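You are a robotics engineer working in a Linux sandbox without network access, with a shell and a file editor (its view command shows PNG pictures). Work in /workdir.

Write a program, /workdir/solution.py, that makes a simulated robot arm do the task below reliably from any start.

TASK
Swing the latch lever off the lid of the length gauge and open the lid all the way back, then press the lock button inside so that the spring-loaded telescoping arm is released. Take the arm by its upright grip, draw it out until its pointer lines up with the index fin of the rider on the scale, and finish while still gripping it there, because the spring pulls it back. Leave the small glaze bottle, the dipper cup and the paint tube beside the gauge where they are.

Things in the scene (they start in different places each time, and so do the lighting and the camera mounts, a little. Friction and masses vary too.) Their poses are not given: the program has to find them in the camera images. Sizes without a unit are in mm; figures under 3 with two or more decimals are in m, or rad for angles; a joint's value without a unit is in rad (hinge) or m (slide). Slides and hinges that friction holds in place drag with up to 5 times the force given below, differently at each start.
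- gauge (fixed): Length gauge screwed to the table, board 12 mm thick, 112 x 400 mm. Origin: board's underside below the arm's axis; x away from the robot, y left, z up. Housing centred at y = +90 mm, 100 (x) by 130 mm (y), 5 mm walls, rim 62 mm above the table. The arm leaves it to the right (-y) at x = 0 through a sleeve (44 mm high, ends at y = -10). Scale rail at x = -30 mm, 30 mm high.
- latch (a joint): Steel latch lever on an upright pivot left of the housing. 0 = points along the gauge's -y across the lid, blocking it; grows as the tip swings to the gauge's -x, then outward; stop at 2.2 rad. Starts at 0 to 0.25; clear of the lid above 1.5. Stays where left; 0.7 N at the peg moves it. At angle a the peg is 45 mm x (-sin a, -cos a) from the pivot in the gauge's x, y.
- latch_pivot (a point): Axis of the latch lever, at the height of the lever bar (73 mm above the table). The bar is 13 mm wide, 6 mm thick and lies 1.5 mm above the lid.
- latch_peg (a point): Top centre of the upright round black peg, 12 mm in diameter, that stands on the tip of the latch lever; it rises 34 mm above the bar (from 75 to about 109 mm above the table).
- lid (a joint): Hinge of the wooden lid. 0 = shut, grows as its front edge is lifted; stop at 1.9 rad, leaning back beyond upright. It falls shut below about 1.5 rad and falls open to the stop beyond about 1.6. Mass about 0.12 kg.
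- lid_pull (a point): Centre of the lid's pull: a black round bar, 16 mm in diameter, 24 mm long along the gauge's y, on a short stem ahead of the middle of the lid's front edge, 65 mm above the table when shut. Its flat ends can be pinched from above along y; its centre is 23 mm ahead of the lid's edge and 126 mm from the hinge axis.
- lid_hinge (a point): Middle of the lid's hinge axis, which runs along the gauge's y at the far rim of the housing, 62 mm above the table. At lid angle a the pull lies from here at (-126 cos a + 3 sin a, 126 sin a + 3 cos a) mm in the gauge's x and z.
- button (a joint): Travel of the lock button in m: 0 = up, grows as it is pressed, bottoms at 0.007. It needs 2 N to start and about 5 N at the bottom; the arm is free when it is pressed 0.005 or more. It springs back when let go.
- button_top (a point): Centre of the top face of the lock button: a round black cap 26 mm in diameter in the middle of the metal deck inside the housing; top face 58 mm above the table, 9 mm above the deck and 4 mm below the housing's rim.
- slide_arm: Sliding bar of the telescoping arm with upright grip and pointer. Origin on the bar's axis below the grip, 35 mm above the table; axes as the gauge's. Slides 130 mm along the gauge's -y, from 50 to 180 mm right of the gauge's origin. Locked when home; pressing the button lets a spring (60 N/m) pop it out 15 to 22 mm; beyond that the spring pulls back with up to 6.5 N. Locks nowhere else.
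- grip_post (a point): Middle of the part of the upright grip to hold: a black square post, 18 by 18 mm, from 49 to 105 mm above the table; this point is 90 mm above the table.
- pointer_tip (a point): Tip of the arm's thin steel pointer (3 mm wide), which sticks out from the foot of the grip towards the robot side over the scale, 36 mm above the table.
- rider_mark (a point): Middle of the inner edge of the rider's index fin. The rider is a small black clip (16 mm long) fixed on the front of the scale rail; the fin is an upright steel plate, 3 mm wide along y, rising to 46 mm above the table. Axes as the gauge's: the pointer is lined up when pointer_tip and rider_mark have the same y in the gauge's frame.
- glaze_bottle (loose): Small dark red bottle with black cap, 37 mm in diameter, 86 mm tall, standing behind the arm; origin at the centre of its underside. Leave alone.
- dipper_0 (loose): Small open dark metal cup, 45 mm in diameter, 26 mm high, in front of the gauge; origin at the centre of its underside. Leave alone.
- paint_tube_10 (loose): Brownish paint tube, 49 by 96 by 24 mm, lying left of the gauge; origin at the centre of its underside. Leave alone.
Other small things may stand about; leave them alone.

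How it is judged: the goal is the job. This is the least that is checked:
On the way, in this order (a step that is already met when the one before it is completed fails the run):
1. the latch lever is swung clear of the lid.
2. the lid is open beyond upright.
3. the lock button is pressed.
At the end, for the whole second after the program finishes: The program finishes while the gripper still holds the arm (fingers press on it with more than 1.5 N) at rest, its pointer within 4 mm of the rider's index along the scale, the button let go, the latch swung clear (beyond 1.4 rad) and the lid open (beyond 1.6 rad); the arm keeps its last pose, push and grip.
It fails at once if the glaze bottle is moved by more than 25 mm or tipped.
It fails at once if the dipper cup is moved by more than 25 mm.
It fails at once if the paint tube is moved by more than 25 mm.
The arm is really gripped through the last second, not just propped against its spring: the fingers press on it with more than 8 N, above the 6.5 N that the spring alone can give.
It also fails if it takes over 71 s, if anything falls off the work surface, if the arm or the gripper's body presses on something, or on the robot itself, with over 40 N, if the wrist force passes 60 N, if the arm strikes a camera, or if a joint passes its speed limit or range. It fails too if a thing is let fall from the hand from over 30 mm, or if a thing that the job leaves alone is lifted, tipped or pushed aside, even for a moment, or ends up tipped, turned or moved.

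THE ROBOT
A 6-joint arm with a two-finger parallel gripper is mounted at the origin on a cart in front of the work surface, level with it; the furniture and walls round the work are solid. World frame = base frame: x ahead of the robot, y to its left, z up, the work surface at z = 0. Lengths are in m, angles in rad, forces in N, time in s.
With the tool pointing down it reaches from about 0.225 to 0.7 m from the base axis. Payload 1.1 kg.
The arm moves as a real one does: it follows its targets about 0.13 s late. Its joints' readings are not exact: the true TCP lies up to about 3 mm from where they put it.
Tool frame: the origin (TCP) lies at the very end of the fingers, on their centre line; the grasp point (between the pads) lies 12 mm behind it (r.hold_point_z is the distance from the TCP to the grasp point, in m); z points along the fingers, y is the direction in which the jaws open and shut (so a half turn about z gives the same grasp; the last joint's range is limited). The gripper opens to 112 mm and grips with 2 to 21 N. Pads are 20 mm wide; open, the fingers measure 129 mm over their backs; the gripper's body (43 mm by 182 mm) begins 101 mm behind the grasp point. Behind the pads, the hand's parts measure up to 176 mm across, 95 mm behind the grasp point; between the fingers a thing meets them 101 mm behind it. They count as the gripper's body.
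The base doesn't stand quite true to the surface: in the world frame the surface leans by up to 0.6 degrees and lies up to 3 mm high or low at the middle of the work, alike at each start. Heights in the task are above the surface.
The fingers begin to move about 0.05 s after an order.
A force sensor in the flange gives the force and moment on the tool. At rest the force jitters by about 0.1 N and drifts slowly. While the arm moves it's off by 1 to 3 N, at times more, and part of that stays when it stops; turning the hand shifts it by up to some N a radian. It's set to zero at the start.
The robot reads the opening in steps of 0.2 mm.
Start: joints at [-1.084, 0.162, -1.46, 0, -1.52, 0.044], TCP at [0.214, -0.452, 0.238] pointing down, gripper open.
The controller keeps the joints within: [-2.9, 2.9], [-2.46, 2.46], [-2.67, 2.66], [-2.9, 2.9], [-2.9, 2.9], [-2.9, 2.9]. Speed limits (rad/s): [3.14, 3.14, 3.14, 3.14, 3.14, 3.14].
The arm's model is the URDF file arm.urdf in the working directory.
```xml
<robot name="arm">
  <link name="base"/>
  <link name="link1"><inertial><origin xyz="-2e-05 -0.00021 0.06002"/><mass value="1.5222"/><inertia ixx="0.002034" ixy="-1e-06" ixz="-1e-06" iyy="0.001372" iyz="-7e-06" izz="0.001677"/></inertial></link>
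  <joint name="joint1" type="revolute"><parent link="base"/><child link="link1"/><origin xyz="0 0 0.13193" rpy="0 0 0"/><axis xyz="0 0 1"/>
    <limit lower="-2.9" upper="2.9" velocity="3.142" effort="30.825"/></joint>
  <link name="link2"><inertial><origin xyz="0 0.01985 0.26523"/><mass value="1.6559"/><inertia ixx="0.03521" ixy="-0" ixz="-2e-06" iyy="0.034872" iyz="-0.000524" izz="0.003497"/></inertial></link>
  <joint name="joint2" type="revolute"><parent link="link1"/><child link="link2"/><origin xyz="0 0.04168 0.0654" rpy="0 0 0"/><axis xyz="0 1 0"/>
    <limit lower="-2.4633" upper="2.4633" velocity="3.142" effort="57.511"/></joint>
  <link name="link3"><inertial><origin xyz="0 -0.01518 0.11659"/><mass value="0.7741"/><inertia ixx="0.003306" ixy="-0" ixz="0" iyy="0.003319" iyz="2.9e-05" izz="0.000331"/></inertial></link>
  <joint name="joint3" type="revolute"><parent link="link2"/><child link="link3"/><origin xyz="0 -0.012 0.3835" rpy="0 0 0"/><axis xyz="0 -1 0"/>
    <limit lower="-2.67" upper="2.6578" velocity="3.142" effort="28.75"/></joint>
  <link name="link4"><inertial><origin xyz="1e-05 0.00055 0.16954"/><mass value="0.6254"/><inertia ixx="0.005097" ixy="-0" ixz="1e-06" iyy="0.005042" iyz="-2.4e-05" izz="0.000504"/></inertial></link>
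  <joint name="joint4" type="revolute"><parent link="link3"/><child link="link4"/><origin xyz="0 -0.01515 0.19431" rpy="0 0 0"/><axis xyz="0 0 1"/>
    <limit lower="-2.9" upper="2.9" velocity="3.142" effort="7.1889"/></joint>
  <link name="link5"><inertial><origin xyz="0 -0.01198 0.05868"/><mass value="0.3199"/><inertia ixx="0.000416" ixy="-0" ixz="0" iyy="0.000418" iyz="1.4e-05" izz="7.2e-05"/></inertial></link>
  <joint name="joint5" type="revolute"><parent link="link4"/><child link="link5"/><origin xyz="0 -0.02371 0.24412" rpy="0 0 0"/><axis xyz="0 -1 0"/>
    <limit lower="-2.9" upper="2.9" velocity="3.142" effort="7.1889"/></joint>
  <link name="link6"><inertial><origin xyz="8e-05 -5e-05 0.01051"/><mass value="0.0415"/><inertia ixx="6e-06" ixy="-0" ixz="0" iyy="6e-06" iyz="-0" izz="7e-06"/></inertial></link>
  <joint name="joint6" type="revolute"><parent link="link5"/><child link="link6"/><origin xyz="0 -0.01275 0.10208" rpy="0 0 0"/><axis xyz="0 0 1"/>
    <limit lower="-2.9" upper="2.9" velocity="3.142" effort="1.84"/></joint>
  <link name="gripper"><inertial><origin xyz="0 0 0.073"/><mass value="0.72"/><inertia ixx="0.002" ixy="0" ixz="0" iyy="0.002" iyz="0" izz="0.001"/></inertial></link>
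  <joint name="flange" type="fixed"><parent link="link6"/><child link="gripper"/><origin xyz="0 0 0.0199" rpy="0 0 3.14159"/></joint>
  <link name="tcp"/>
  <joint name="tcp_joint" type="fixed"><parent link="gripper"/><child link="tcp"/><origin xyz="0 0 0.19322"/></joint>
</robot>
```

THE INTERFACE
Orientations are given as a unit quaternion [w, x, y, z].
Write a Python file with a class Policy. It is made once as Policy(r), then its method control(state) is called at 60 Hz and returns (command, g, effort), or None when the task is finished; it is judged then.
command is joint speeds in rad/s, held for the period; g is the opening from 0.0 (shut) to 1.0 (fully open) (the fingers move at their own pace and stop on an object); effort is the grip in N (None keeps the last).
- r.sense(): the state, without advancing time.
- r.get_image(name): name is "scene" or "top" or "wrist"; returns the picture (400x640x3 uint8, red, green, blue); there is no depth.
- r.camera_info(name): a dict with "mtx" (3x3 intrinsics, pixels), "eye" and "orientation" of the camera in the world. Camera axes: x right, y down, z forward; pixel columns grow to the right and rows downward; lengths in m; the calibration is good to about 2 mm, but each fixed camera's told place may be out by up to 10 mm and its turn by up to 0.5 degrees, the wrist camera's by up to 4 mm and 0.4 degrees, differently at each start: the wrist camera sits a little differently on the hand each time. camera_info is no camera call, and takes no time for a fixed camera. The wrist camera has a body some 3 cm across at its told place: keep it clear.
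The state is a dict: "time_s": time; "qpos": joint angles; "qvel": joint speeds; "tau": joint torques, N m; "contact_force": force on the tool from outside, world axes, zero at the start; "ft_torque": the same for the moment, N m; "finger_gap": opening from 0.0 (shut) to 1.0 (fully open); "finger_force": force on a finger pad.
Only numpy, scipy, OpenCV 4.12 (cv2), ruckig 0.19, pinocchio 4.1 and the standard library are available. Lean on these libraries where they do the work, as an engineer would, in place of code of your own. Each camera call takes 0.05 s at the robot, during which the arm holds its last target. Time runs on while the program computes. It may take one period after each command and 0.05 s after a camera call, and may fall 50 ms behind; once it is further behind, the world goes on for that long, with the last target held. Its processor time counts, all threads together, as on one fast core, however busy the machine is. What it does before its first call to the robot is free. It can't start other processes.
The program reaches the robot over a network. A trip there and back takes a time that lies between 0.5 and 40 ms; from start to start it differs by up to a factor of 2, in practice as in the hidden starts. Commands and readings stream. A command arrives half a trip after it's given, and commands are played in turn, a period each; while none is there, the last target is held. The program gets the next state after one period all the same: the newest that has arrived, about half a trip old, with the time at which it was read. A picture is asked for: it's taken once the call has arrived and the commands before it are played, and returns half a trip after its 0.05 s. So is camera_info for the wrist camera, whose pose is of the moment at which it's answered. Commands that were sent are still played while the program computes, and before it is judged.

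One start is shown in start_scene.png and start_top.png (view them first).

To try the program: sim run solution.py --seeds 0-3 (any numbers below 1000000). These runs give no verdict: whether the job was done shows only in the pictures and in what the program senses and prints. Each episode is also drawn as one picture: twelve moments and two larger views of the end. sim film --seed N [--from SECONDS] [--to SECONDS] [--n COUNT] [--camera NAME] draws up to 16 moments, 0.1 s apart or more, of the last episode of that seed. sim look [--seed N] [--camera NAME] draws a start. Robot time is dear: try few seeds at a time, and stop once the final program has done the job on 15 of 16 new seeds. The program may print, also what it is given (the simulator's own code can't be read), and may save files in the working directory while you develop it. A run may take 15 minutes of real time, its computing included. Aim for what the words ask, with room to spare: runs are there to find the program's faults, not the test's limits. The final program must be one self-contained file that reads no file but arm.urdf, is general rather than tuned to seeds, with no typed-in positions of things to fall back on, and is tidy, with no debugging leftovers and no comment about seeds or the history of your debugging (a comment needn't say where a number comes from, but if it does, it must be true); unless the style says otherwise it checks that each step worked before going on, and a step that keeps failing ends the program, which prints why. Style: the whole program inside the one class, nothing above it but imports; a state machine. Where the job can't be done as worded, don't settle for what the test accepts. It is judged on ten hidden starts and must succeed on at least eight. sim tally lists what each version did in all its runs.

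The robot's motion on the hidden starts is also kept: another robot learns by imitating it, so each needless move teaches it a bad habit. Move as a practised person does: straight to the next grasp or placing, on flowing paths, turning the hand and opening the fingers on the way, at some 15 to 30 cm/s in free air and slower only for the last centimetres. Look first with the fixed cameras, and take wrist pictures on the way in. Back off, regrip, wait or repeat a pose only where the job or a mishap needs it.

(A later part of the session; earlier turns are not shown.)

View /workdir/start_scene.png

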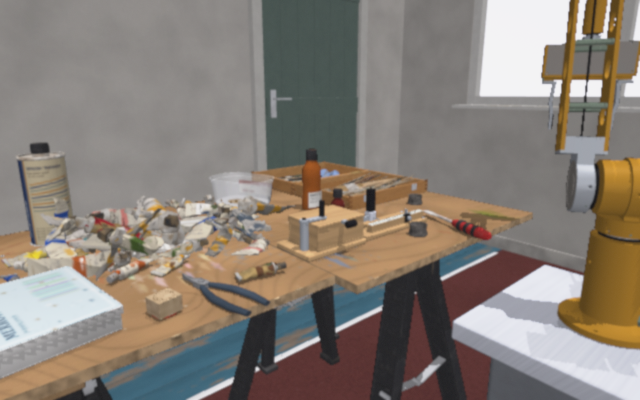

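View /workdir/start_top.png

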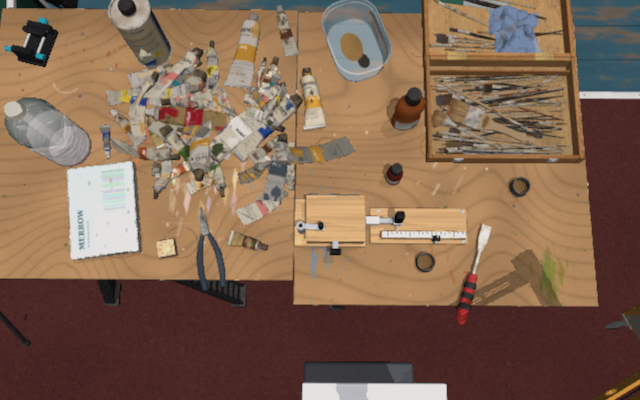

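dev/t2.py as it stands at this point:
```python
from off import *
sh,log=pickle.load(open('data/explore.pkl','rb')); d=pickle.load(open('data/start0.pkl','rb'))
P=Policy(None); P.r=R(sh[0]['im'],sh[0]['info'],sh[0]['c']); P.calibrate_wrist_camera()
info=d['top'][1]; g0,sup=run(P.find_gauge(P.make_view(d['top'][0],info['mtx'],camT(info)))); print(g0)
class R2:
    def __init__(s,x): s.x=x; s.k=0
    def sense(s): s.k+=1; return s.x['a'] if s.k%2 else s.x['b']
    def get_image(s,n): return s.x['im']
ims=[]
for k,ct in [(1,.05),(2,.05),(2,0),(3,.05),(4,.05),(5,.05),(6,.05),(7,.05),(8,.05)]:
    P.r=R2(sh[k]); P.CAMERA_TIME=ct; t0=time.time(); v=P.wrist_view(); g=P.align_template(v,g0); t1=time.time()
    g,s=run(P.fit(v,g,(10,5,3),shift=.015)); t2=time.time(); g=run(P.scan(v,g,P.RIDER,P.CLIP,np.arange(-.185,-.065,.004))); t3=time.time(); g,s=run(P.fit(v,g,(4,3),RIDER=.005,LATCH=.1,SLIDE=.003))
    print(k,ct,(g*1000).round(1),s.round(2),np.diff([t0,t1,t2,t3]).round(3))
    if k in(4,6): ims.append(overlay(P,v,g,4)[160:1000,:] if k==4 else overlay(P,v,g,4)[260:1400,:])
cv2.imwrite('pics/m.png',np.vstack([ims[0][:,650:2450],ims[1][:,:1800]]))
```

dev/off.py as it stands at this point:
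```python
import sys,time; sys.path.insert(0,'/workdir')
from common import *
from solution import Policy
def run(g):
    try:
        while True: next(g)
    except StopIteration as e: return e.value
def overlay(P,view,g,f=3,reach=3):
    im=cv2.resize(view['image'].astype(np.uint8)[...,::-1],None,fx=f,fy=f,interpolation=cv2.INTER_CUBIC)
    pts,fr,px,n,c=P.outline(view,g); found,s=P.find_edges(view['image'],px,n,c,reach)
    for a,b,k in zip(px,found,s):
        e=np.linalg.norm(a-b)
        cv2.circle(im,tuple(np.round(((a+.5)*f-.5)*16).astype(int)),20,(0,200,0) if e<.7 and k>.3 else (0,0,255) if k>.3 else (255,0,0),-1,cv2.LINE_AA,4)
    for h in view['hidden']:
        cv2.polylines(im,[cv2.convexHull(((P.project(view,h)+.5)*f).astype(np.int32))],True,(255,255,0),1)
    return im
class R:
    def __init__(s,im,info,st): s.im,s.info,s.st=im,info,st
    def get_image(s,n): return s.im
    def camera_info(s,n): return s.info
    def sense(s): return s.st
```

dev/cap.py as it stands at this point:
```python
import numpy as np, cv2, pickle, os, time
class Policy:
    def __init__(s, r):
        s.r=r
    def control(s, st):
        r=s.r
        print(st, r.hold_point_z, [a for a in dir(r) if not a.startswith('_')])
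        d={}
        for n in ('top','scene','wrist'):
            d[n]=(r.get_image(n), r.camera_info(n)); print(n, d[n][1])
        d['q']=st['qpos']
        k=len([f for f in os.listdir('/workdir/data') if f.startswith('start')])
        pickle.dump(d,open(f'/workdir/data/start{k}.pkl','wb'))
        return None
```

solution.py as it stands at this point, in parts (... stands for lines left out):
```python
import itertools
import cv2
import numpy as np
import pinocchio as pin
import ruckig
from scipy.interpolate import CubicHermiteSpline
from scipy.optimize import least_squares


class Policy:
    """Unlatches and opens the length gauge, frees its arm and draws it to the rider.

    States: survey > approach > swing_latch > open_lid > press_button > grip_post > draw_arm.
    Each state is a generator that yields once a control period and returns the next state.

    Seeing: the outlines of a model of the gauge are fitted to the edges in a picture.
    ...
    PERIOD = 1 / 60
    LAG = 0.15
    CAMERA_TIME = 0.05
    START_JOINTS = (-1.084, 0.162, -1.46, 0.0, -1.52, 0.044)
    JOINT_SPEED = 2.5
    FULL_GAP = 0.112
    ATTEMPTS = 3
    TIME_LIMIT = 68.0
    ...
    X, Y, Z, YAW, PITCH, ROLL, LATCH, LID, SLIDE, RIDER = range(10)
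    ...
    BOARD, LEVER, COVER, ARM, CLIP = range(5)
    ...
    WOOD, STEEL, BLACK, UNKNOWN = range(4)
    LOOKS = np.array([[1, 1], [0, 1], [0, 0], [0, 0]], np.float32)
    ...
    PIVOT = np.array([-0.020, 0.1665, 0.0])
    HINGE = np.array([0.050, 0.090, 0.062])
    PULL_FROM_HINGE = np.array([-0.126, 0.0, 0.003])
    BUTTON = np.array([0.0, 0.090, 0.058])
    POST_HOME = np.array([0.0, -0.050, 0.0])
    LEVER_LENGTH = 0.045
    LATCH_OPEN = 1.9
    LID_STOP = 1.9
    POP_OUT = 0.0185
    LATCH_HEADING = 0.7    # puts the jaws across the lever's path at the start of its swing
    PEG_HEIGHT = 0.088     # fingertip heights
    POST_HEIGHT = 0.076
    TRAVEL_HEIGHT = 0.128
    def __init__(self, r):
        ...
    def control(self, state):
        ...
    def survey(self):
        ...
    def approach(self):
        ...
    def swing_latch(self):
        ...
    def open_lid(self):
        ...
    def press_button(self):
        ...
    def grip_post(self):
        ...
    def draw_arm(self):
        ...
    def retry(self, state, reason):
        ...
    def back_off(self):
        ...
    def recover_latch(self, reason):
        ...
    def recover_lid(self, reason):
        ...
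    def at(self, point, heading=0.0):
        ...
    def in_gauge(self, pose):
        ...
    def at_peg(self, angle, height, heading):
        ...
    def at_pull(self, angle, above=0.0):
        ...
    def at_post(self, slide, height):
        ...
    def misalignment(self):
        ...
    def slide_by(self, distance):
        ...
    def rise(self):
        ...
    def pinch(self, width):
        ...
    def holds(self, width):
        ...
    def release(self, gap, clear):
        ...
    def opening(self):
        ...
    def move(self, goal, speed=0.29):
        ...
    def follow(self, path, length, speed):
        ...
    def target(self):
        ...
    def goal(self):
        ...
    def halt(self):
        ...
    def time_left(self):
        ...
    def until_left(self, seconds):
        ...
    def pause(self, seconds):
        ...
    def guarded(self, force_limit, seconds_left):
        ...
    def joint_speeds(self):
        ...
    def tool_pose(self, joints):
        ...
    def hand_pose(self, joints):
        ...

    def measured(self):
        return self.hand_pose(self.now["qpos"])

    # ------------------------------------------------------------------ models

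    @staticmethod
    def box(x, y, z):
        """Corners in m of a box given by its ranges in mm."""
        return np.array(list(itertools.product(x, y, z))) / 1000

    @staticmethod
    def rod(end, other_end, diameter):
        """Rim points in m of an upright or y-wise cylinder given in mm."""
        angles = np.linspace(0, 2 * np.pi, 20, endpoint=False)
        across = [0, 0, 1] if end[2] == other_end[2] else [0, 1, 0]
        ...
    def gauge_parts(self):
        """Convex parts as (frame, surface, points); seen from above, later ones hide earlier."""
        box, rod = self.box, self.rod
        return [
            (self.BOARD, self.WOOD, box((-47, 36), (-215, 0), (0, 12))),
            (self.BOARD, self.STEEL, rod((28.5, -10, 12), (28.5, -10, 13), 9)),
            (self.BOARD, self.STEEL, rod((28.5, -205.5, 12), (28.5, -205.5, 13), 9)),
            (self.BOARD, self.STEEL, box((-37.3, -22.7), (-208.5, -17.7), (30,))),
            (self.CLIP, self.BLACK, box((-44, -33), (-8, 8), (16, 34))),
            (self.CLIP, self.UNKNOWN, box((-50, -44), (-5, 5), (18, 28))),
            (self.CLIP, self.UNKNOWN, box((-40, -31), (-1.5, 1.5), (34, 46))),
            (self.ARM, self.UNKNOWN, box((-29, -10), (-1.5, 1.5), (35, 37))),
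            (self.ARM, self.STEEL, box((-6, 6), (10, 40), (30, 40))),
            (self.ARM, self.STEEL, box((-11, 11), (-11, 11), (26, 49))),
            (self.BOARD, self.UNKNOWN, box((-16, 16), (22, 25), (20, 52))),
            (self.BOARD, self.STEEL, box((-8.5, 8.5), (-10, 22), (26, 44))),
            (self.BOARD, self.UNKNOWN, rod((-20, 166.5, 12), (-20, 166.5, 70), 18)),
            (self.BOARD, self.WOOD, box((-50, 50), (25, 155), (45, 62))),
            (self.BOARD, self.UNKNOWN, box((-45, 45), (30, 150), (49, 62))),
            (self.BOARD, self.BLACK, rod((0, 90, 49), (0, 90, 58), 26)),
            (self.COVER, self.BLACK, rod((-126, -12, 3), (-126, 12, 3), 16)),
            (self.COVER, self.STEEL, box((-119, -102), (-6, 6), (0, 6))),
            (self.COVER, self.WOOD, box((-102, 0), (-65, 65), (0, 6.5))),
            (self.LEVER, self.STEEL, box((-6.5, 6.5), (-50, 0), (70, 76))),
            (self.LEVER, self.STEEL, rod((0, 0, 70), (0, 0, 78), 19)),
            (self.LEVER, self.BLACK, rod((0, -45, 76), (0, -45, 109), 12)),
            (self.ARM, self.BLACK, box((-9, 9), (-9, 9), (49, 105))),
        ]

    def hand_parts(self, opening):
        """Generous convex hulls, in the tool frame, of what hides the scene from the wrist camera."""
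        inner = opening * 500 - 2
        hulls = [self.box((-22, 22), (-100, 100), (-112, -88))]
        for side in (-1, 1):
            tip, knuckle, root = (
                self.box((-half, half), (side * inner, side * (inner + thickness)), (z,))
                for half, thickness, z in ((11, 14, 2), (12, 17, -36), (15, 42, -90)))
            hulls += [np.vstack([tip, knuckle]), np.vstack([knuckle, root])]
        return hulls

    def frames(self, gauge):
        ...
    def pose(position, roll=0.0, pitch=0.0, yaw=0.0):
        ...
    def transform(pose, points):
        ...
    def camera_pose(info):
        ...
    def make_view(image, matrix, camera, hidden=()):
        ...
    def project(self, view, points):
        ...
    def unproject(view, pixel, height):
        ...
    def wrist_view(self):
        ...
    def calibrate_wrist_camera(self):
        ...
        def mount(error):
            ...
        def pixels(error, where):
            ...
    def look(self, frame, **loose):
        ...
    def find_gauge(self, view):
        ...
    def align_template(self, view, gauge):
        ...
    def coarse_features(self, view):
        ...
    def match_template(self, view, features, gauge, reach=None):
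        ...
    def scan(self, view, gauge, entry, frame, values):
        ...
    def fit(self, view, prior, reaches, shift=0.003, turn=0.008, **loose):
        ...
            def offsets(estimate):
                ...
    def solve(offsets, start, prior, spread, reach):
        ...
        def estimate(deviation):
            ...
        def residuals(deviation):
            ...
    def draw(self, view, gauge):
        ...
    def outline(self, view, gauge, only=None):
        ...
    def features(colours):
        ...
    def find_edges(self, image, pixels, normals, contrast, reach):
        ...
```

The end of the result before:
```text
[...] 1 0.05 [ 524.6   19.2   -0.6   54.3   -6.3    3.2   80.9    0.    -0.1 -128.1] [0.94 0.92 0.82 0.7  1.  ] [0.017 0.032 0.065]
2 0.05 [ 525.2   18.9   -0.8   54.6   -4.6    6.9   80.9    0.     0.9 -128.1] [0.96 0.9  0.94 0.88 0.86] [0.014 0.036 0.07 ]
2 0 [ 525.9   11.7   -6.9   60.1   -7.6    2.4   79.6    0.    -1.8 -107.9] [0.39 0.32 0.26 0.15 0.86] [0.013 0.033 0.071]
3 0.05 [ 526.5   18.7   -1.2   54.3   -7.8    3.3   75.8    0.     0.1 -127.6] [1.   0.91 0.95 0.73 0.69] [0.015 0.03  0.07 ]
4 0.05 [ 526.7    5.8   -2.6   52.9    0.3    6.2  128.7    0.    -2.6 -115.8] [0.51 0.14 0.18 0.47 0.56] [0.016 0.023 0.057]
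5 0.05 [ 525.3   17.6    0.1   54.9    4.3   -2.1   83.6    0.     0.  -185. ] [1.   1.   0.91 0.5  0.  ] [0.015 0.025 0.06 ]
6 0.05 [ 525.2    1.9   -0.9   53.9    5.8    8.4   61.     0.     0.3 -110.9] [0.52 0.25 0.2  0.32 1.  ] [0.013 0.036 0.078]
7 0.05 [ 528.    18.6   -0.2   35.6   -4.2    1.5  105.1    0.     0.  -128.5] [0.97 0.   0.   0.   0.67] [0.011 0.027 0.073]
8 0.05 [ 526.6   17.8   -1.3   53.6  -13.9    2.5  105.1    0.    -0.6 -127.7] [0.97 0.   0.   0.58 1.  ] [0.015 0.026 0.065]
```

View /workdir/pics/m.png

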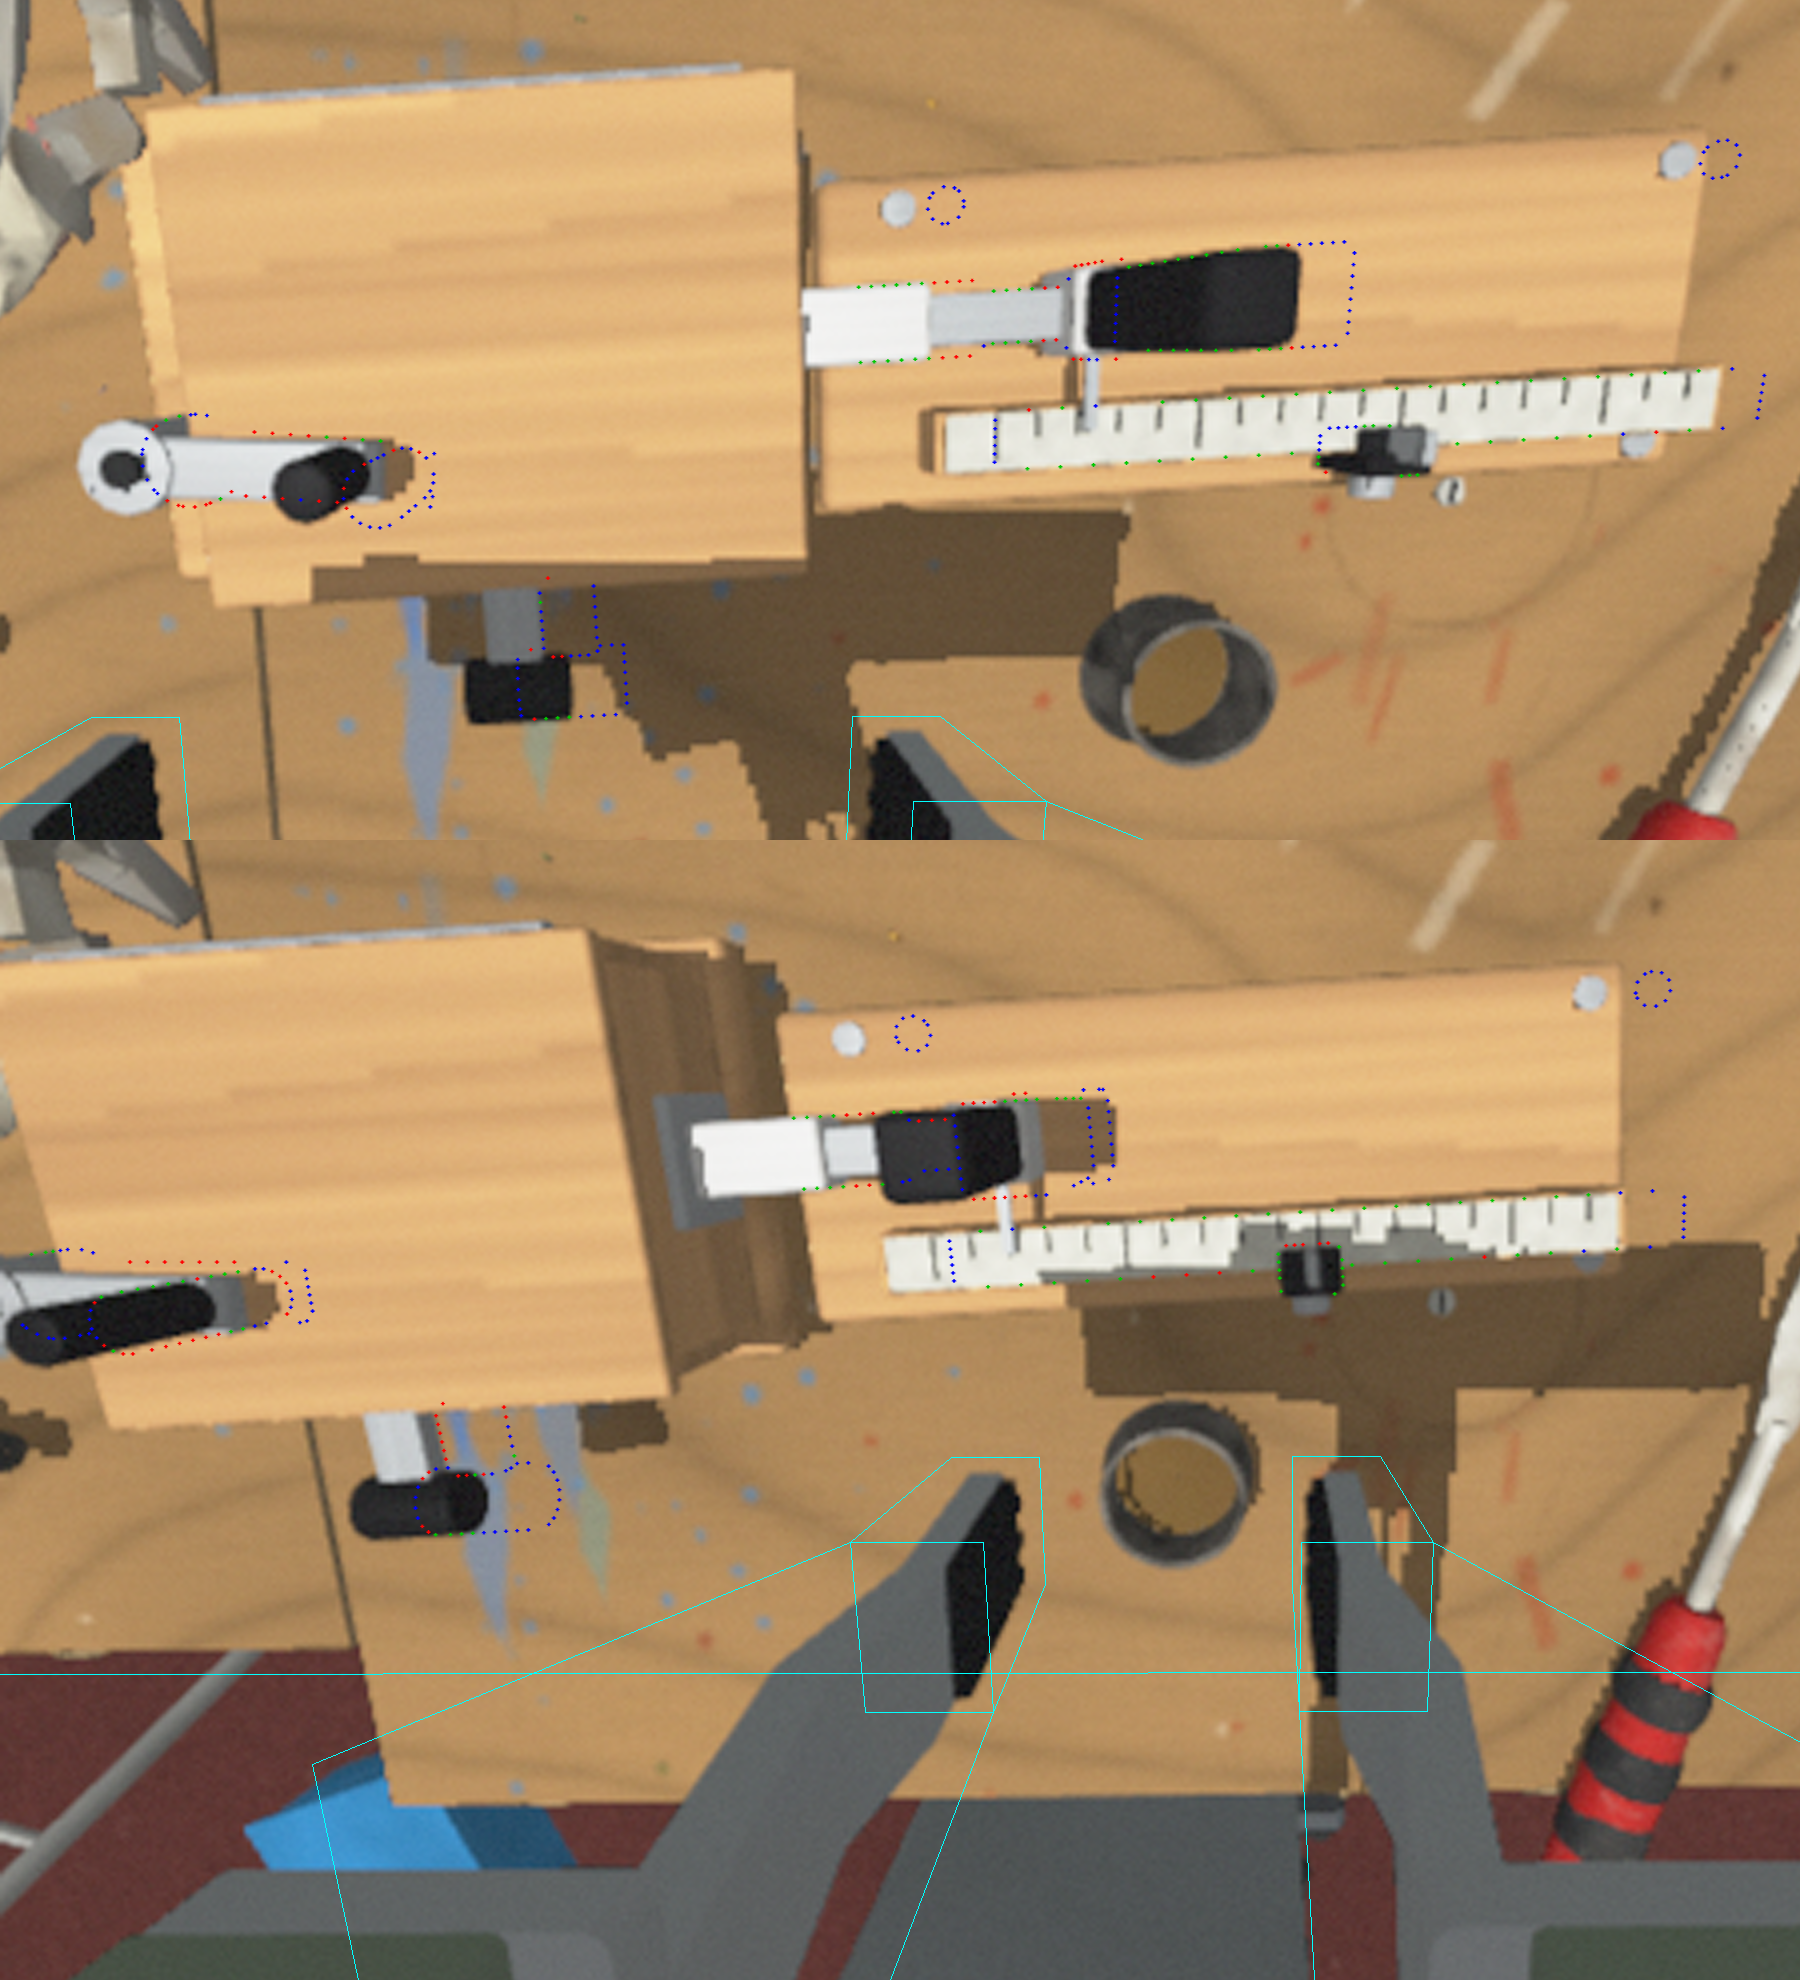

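```bash
cd /workdir; python - <<'E'
s=open('solution.py').read()
s=s.replace("self.box((-22, 22), (-100, 100), (-112, -88))","self.box((-10, 10), (-100, 100), (-130, -95))").replace("((11, 14, 2), (12, 17, -36), (15, 42, -90))","((11, 12, 1), (11, 15, -36), (11, 36, -95))").replace("opening * 500 - 2","opening * 500 - 1")
open('solution.py','w').write(s)
E
python -c "
import pickle
for k in (0,1): print(pickle.load(open(f'data/start{k}.pkl','rb'))['top'][1]['eye'])"
sed -i 's/start0.pkl/start1.pkl/' dev/t2.py; python dev/t2.py
```

View /workdir/pics/m.png

```text
[0.27237784 0.1022765  1.37302932]
[0.27753585 0.11143648 1.38072242]
[ 0.5312  0.0175  0.0005  0.0411 -0.0023 -0.0009  0.1018  0.      0.     -0.125 ]
1 0.05 [ 524.6   19.2   -0.6   54.4   -5.9    2.5   80.4    0.    -0.1 -128.2] [0.94 0.92 0.83 0.7  1.  ] [0.01  0.016 0.046]
2 0.05 [ 525.2   18.9   -0.8   54.6   -4.3    6.5   80.9    0.     0.9 -128. ] [0.96 0.9  0.94 0.88 0.86] [0.01  0.021 0.04 ]
2 0 [ 525.    32.9   -0.8   56.7   -4.2    6.5   81.     0.     0.9 -128.1] [0.96 0.9  0.94 0.88 0.86] [0.008 0.013 0.045]
3 0.05 [ 526.5   18.7   -1.2   54.4   -7.5    3.1   75.9    0.     0.1 -127.6] [1.   0.91 0.95 0.73 0.69] [0.009 0.017 0.048]
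4 0.05 [ 525.9   18.3   -1.2   55.1   -0.7    4.    82.6    0.    -0.1 -127.5] [0.99 0.81 0.94 0.72 0.6 ] [0.008 0.014 0.036]
5 0.05 [ 525.2   17.4    0.1   53.7    4.3   -3.8   82.4    0.     3.  -185. ] [1.   1.   0.87 0.94 0.  ] [0.01  0.017 0.04 ]
6 0.05 [ 524.2   18.8   -0.6   55.6    1.6    6.4   84.7    0.    -0.1 -127.8] [0.99 0.84 0.96 0.74 1.  ] [0.01  0.016 0.035]
7 0.05 [ 524.5   18.6   -0.9   55.2   -1.8   -0.7  101.8    0.     0.  -127.8] [1. 0. 0. 0. 1.] [0.009 0.015 0.043]
8 0.05 [ 526.7   17.9   -1.4   52.9  -14.2   -0.9  101.8    0.    -0.3 -127.9] [0.96 0.   0.   0.58 1.  ] [0.009 0.019 0.05 ]
```

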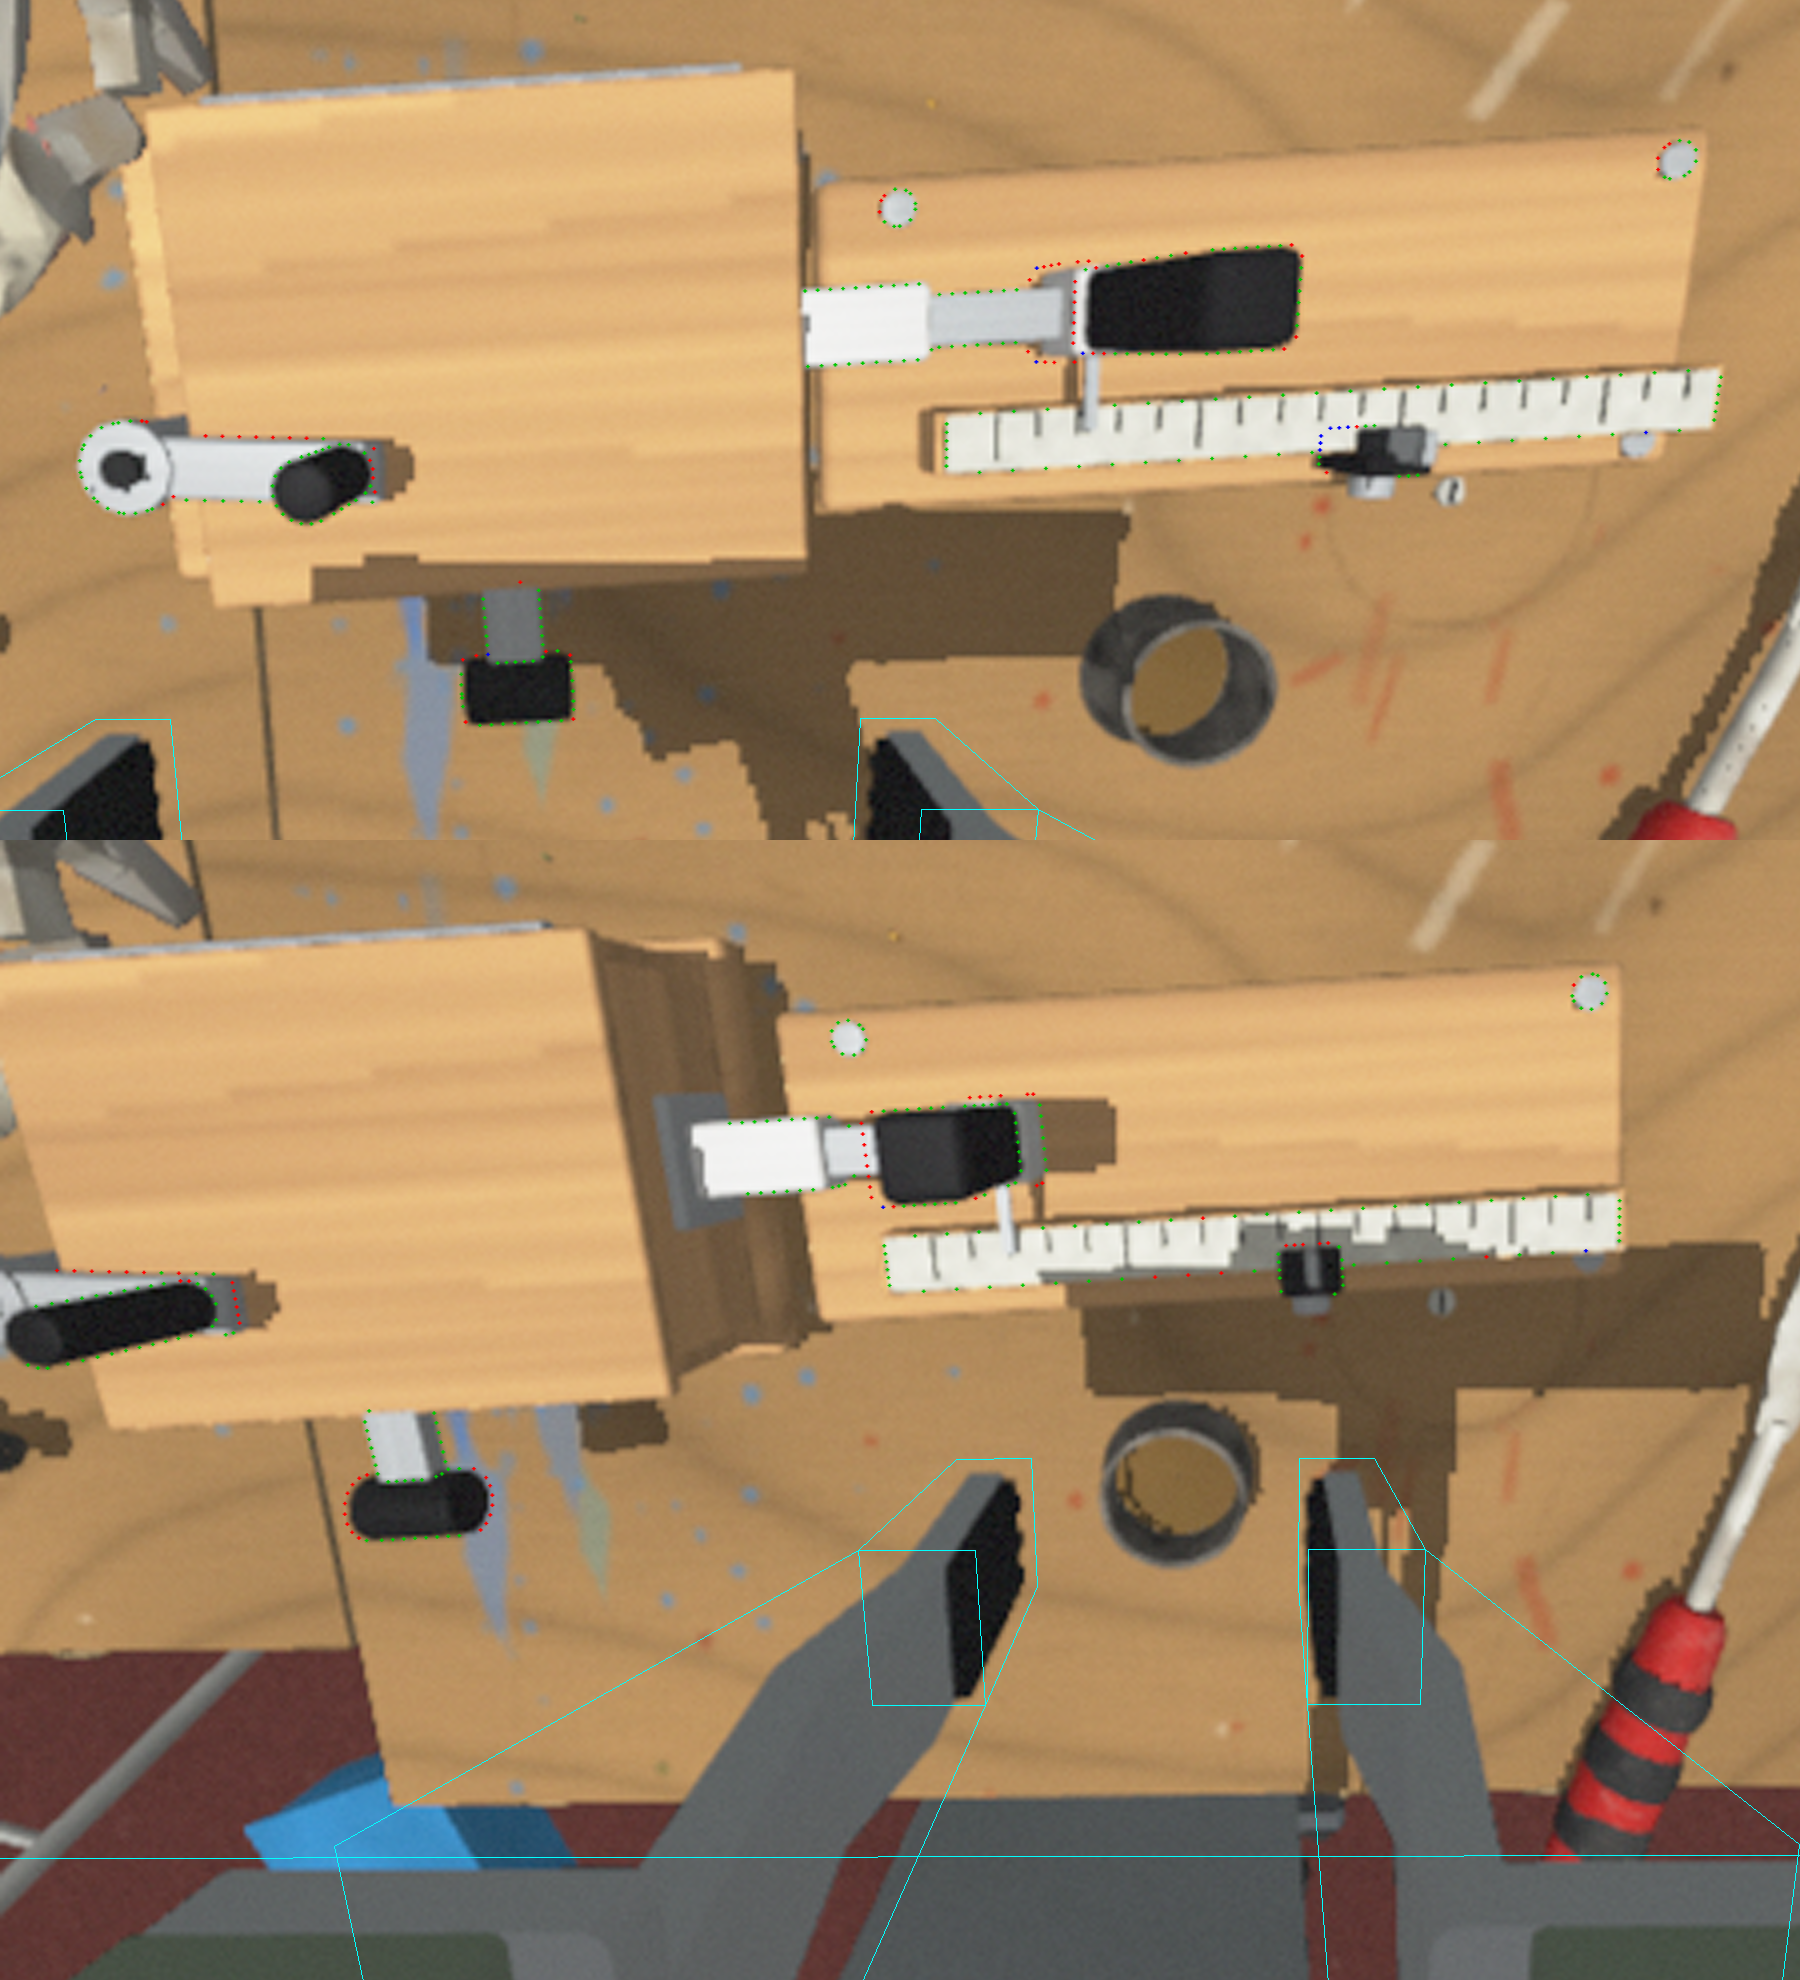

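```bash
cd /workdir; python - <<'E'
s=open('solution.py').read()
s=s.replace('''    def box(x, y, z):
        """Corners in m of a box given by its ranges in mm."""
        return np.array(list(itertools.product(x, y, z))) / 1000
''','''    def box(x, y, z, bevel=0.0):
        """Corners in m of a box given by its ranges in mm."""
        corners = np.array(list(itertools.product(x, y, z)))
        if bevel:
            inward = bevel * np.sign(corners.mean(0) - corners)
            corners = np.vstack([corners + inward * axes for axes in 1 - np.eye(3)])
        return corners / 1000
''')
s=s.replace("(self.CLIP, self.BLACK, box((-44, -33), (-8, 8), (16, 34))),","(self.CLIP, self.BLACK, box((-44.5, -39), (-8, 8), (16, 30), 1)),\n            (self.CLIP, self.BLACK, box((-44.5, -32), (-8, 8), (30, 34), 1)),")
s=s.replace("box((-11, 11), (-11, 11), (26, 49))","box((-9.5, 9.5), (-10.5, 10.5), (28, 49))")
s=s.replace("box((-9, 9), (-9, 9), (49, 105))","box((-9, 9), (-9, 9), (49, 105), 1.7)")
s=s.replace("rod((-126, -12, 3), (-126, 12, 3), 16)","rod((-126, -11.4, 3), (-126, 11.4, 3), 15.6)")
s=s.replace("box((-6.5, 6.5), (-50, 0), (70, 76))","box((-6.2, 6.2), (-52, 0), (70, 76))")
open('solution.py','w').write(s)
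E
cat > dev/mk.py <<'E'
# builds dev/logged.py: the solution plus a recorder
import sys
s=open('/workdir/solution.py').read().replace('class Policy:','class Base:')
s+='''

import pickle, time
class Policy(Base):
    def __init__(s,r):
        super().__init__(r); s.log=[]; s.fits=[]; s.last=None
    def fit(s,view,prior,*a,**k):
        g,sup=yield from super().fit(view,prior,*a,**k)
        s.fits.append((s.state,dict(view,image=view['image'].astype(np.uint8)),prior.copy(),g.copy(),sup,s.now))
        print(f"{s.now['time_s']:.2f} {s.state}",np.round(g*1000,1).tolist(),sup.round(2).tolist(),'tcp',np.round(s.transform(np.linalg.inv(s.frames(g)[0]),s.measured()[:3])*1000,1).tolist())
        return g,sup
    def control(s,st):
        t=time.process_time(); c=super().control(st)
        s.log.append((st,s.state,s.target(),s.measured(),s.gauge.copy(),s.gap,time.process_time()-t))
        if c is None:
            name=f"{int(time.time()*1000)%10**9}"; print('LOG',name)
            pickle.dump((s.log,s.fits,s.mount),open(f'/workdir/data/run_{name}.pkl','wb'))
        return c
'''
if len(sys.argv)>1: s+=open(sys.argv[1]).read()
open('/workdir/dev/logged.py','w').write(s)
E
python dev/mk.py; sim run dev/logged.py --seeds 0
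```

```text
seed 0: ran (19.48 s, 0.12 s of it while the program computed)
  peaks (forces smoothed over 0.04 s; joint_speed as a share of its limit): {'wrist_N': 12.1, 'joint_speed': 0.39}
  printed:
    0.22 survey [531.2, 17.5, 0.6, 41.2, -2.4, 0.1, 101.7, 0.0, 0.0, -125.0] [0.93, 0.96, 0.96, 0.88, 0.83] tcp [-334.0, -453.7, 235.7]
    2.27 approach [524.4, 18.9, -0.4, 54.7, 1.6, 12.0, 101.7, 0.0, 0.0, -125.0] [0.99, 1.0, 0.92, 0.91, 0.4] tcp [-119.0, -57.8, 164.5]
    2.40 approach [524.4, 19.0, -0.4, 55.7, -0.4, 13.4, 87.0, 0.0, 0.0, -127.3] [0.99, 1.0, 0.92, 0.93, 1.0] tcp [-107.0, -35.0, 160.0]
    3.10 swing_latch [526.0, 18.0, 0.4, 53.5, 0.6, 5.7, 87.6, 0.0, 0.0, -127.3] [0.98, 0.85, 0.98, 0.91, 0.75] tcp [-31.4, 115.7, 130.2]
    6.67 open_lid [526.1, 18.3, -0.5, 54.2, -2.3, 7.5, 1676.6, 0.0, 0.0, -127.3] [1.0, 0.99, 0.98, 0.86, 1.0] tcp [-75.4, 90.1, 124.7]
    10.08 press_button [526.3, 17.8, -0.2, 54.2, 1.8, 7.7, 1676.6, 1895.0, 0.0, -127.3] [0.99, 0.0, 0.67, 0.88, 0.43] tcp [24.6, 90.4, 174.4]
    Going back to press_button: the button did not bottom.
    12.82 press_button [526.1, 17.9, -0.3, 54.9, 0.7, 7.3, 1676.6, 1896.8, 0.0, -127.3] [0.94, 0.88, 0.7, 0.28, 0.12] tcp [-0.2, 89.1, 125.3]
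    15.85 grip_post [524.3, 17.7, -0.9, 55.3, 4.9, 6.4, 1676.6, 1896.8, 17.1, -127.7] [0.94, 0.96, 0.0, 0.92, 0.83] tcp [-0.2, -64.1, 128.7]
    18.17 draw_arm [523.8, 18.2, -0.2, 53.8, 4.1, 8.4, 1676.6, 1896.8, 77.1, -127.7] [0.89, 0.0, 0.0, 0.79, 0.0] tcp [0.5, -127.4, 76.3]
    Done: the pointer is 0.6 mm from the rider's index.
    LOG 218275477
seed 0 drawn, picture: /workdir/pics/film_4_0.png
1 run
```

View /workdir/pics/film_4_0.png

```bash
cd /workdir; cat > dev/show.py <<'E'
from off import *
log,fits,mount=pickle.load(open(f'data/run_{sys.argv[1]}.pkl','rb')); P=Policy(None); step=int(sys.argv[2]) if len(sys.argv)>2 else 5
t0,t1=(float(sys.argv[3]),float(sys.argv[4])) if len(sys.argv)>3 else (0,99)
for k in range(1,len(log),step):
    st,name,tg,me,g,gap,cpu=log[k]; P.gauge=g
    if not t0<=st['time_s']<=t1: continue
    v=np.linalg.norm(me[:3]-log[k-1][3][:3])/max(st['time_s']-log[k-1][0]['time_s'],1e-3)
    print(f"{st['time_s']:5.2f} {name[:7]:7}",(P.in_gauge(tg)*1000).round(1),(P.in_gauge(me)*1000).round(1),f"v{v*100:3.0f} h{me[3]-g[3]:.2f}",st['contact_force'].round(1),f"gap{st['finger_gap']*112:.1f} ff{st['finger_force']:.1f}")
print('cpu max',np.sort([l[-1] for l in log])[::-1][:12])
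ims=[overlay(P,v,g,2)[:720,100:1100] for n,v,p,g,s,st in fits[2:]]
while len(ims)%2: ims.append(ims[0]*0)
cv2.imwrite('pics/m.png',np.vstack([np.hstack(ims[i:i+2]) for i in range(0,len(ims),2)]))
E
python dev/show.py 218275477 5 2
```

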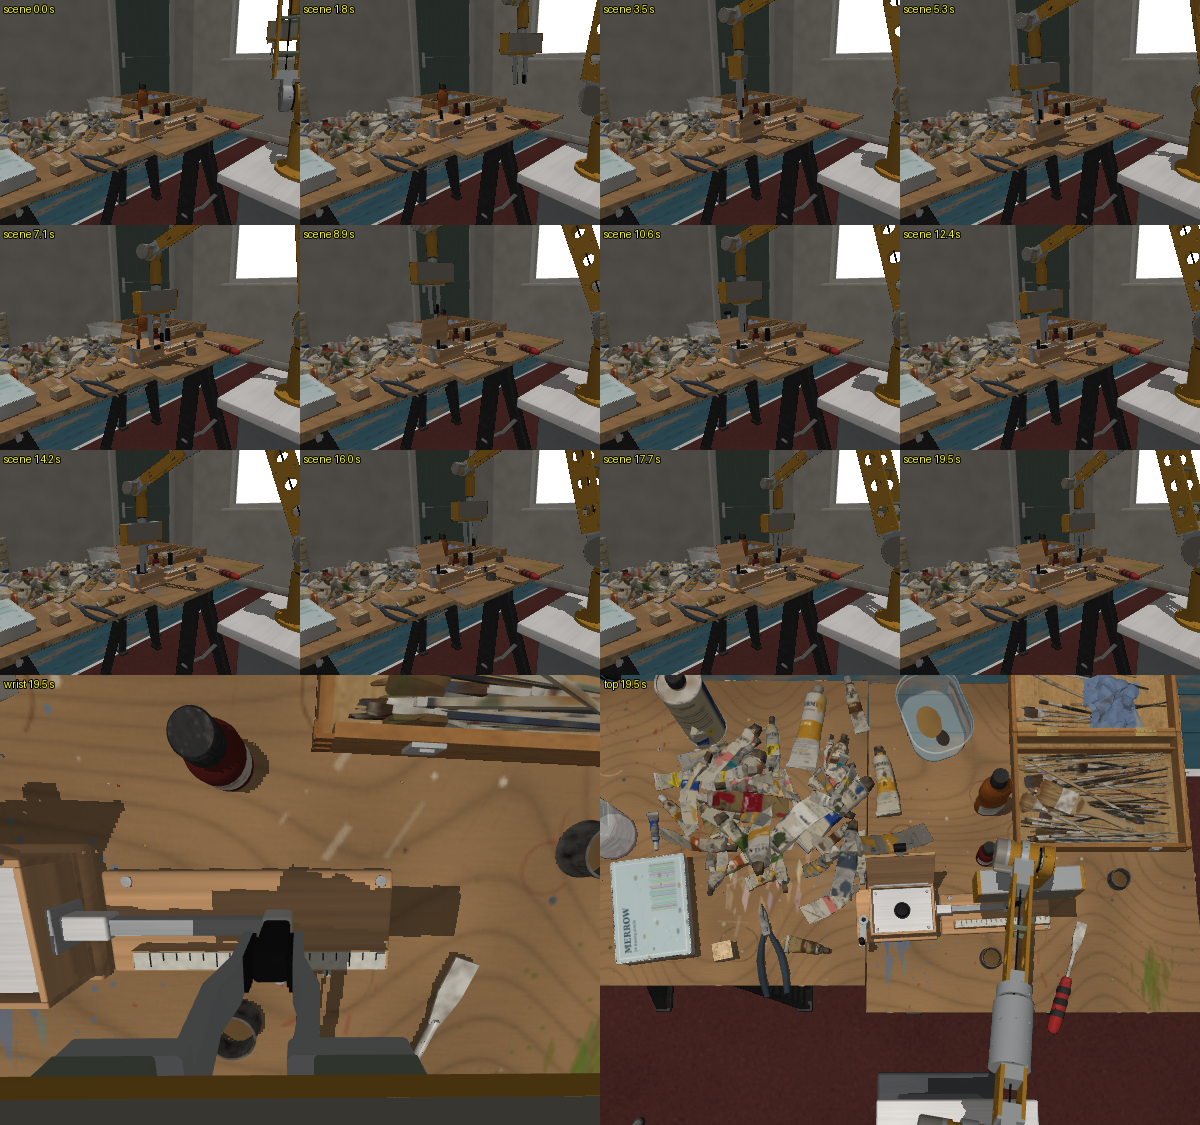

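```text
Traceback (most recent call last):
  File "/workdir/dev/show.py", line 3, in <module>
    t0,t1=(float(sys.argv[3]),float(sys.argv[4])) if len(sys.argv)>3 else (0,99)
                                    ~~~~~~~~^^^
IndexError: list index out of range
```

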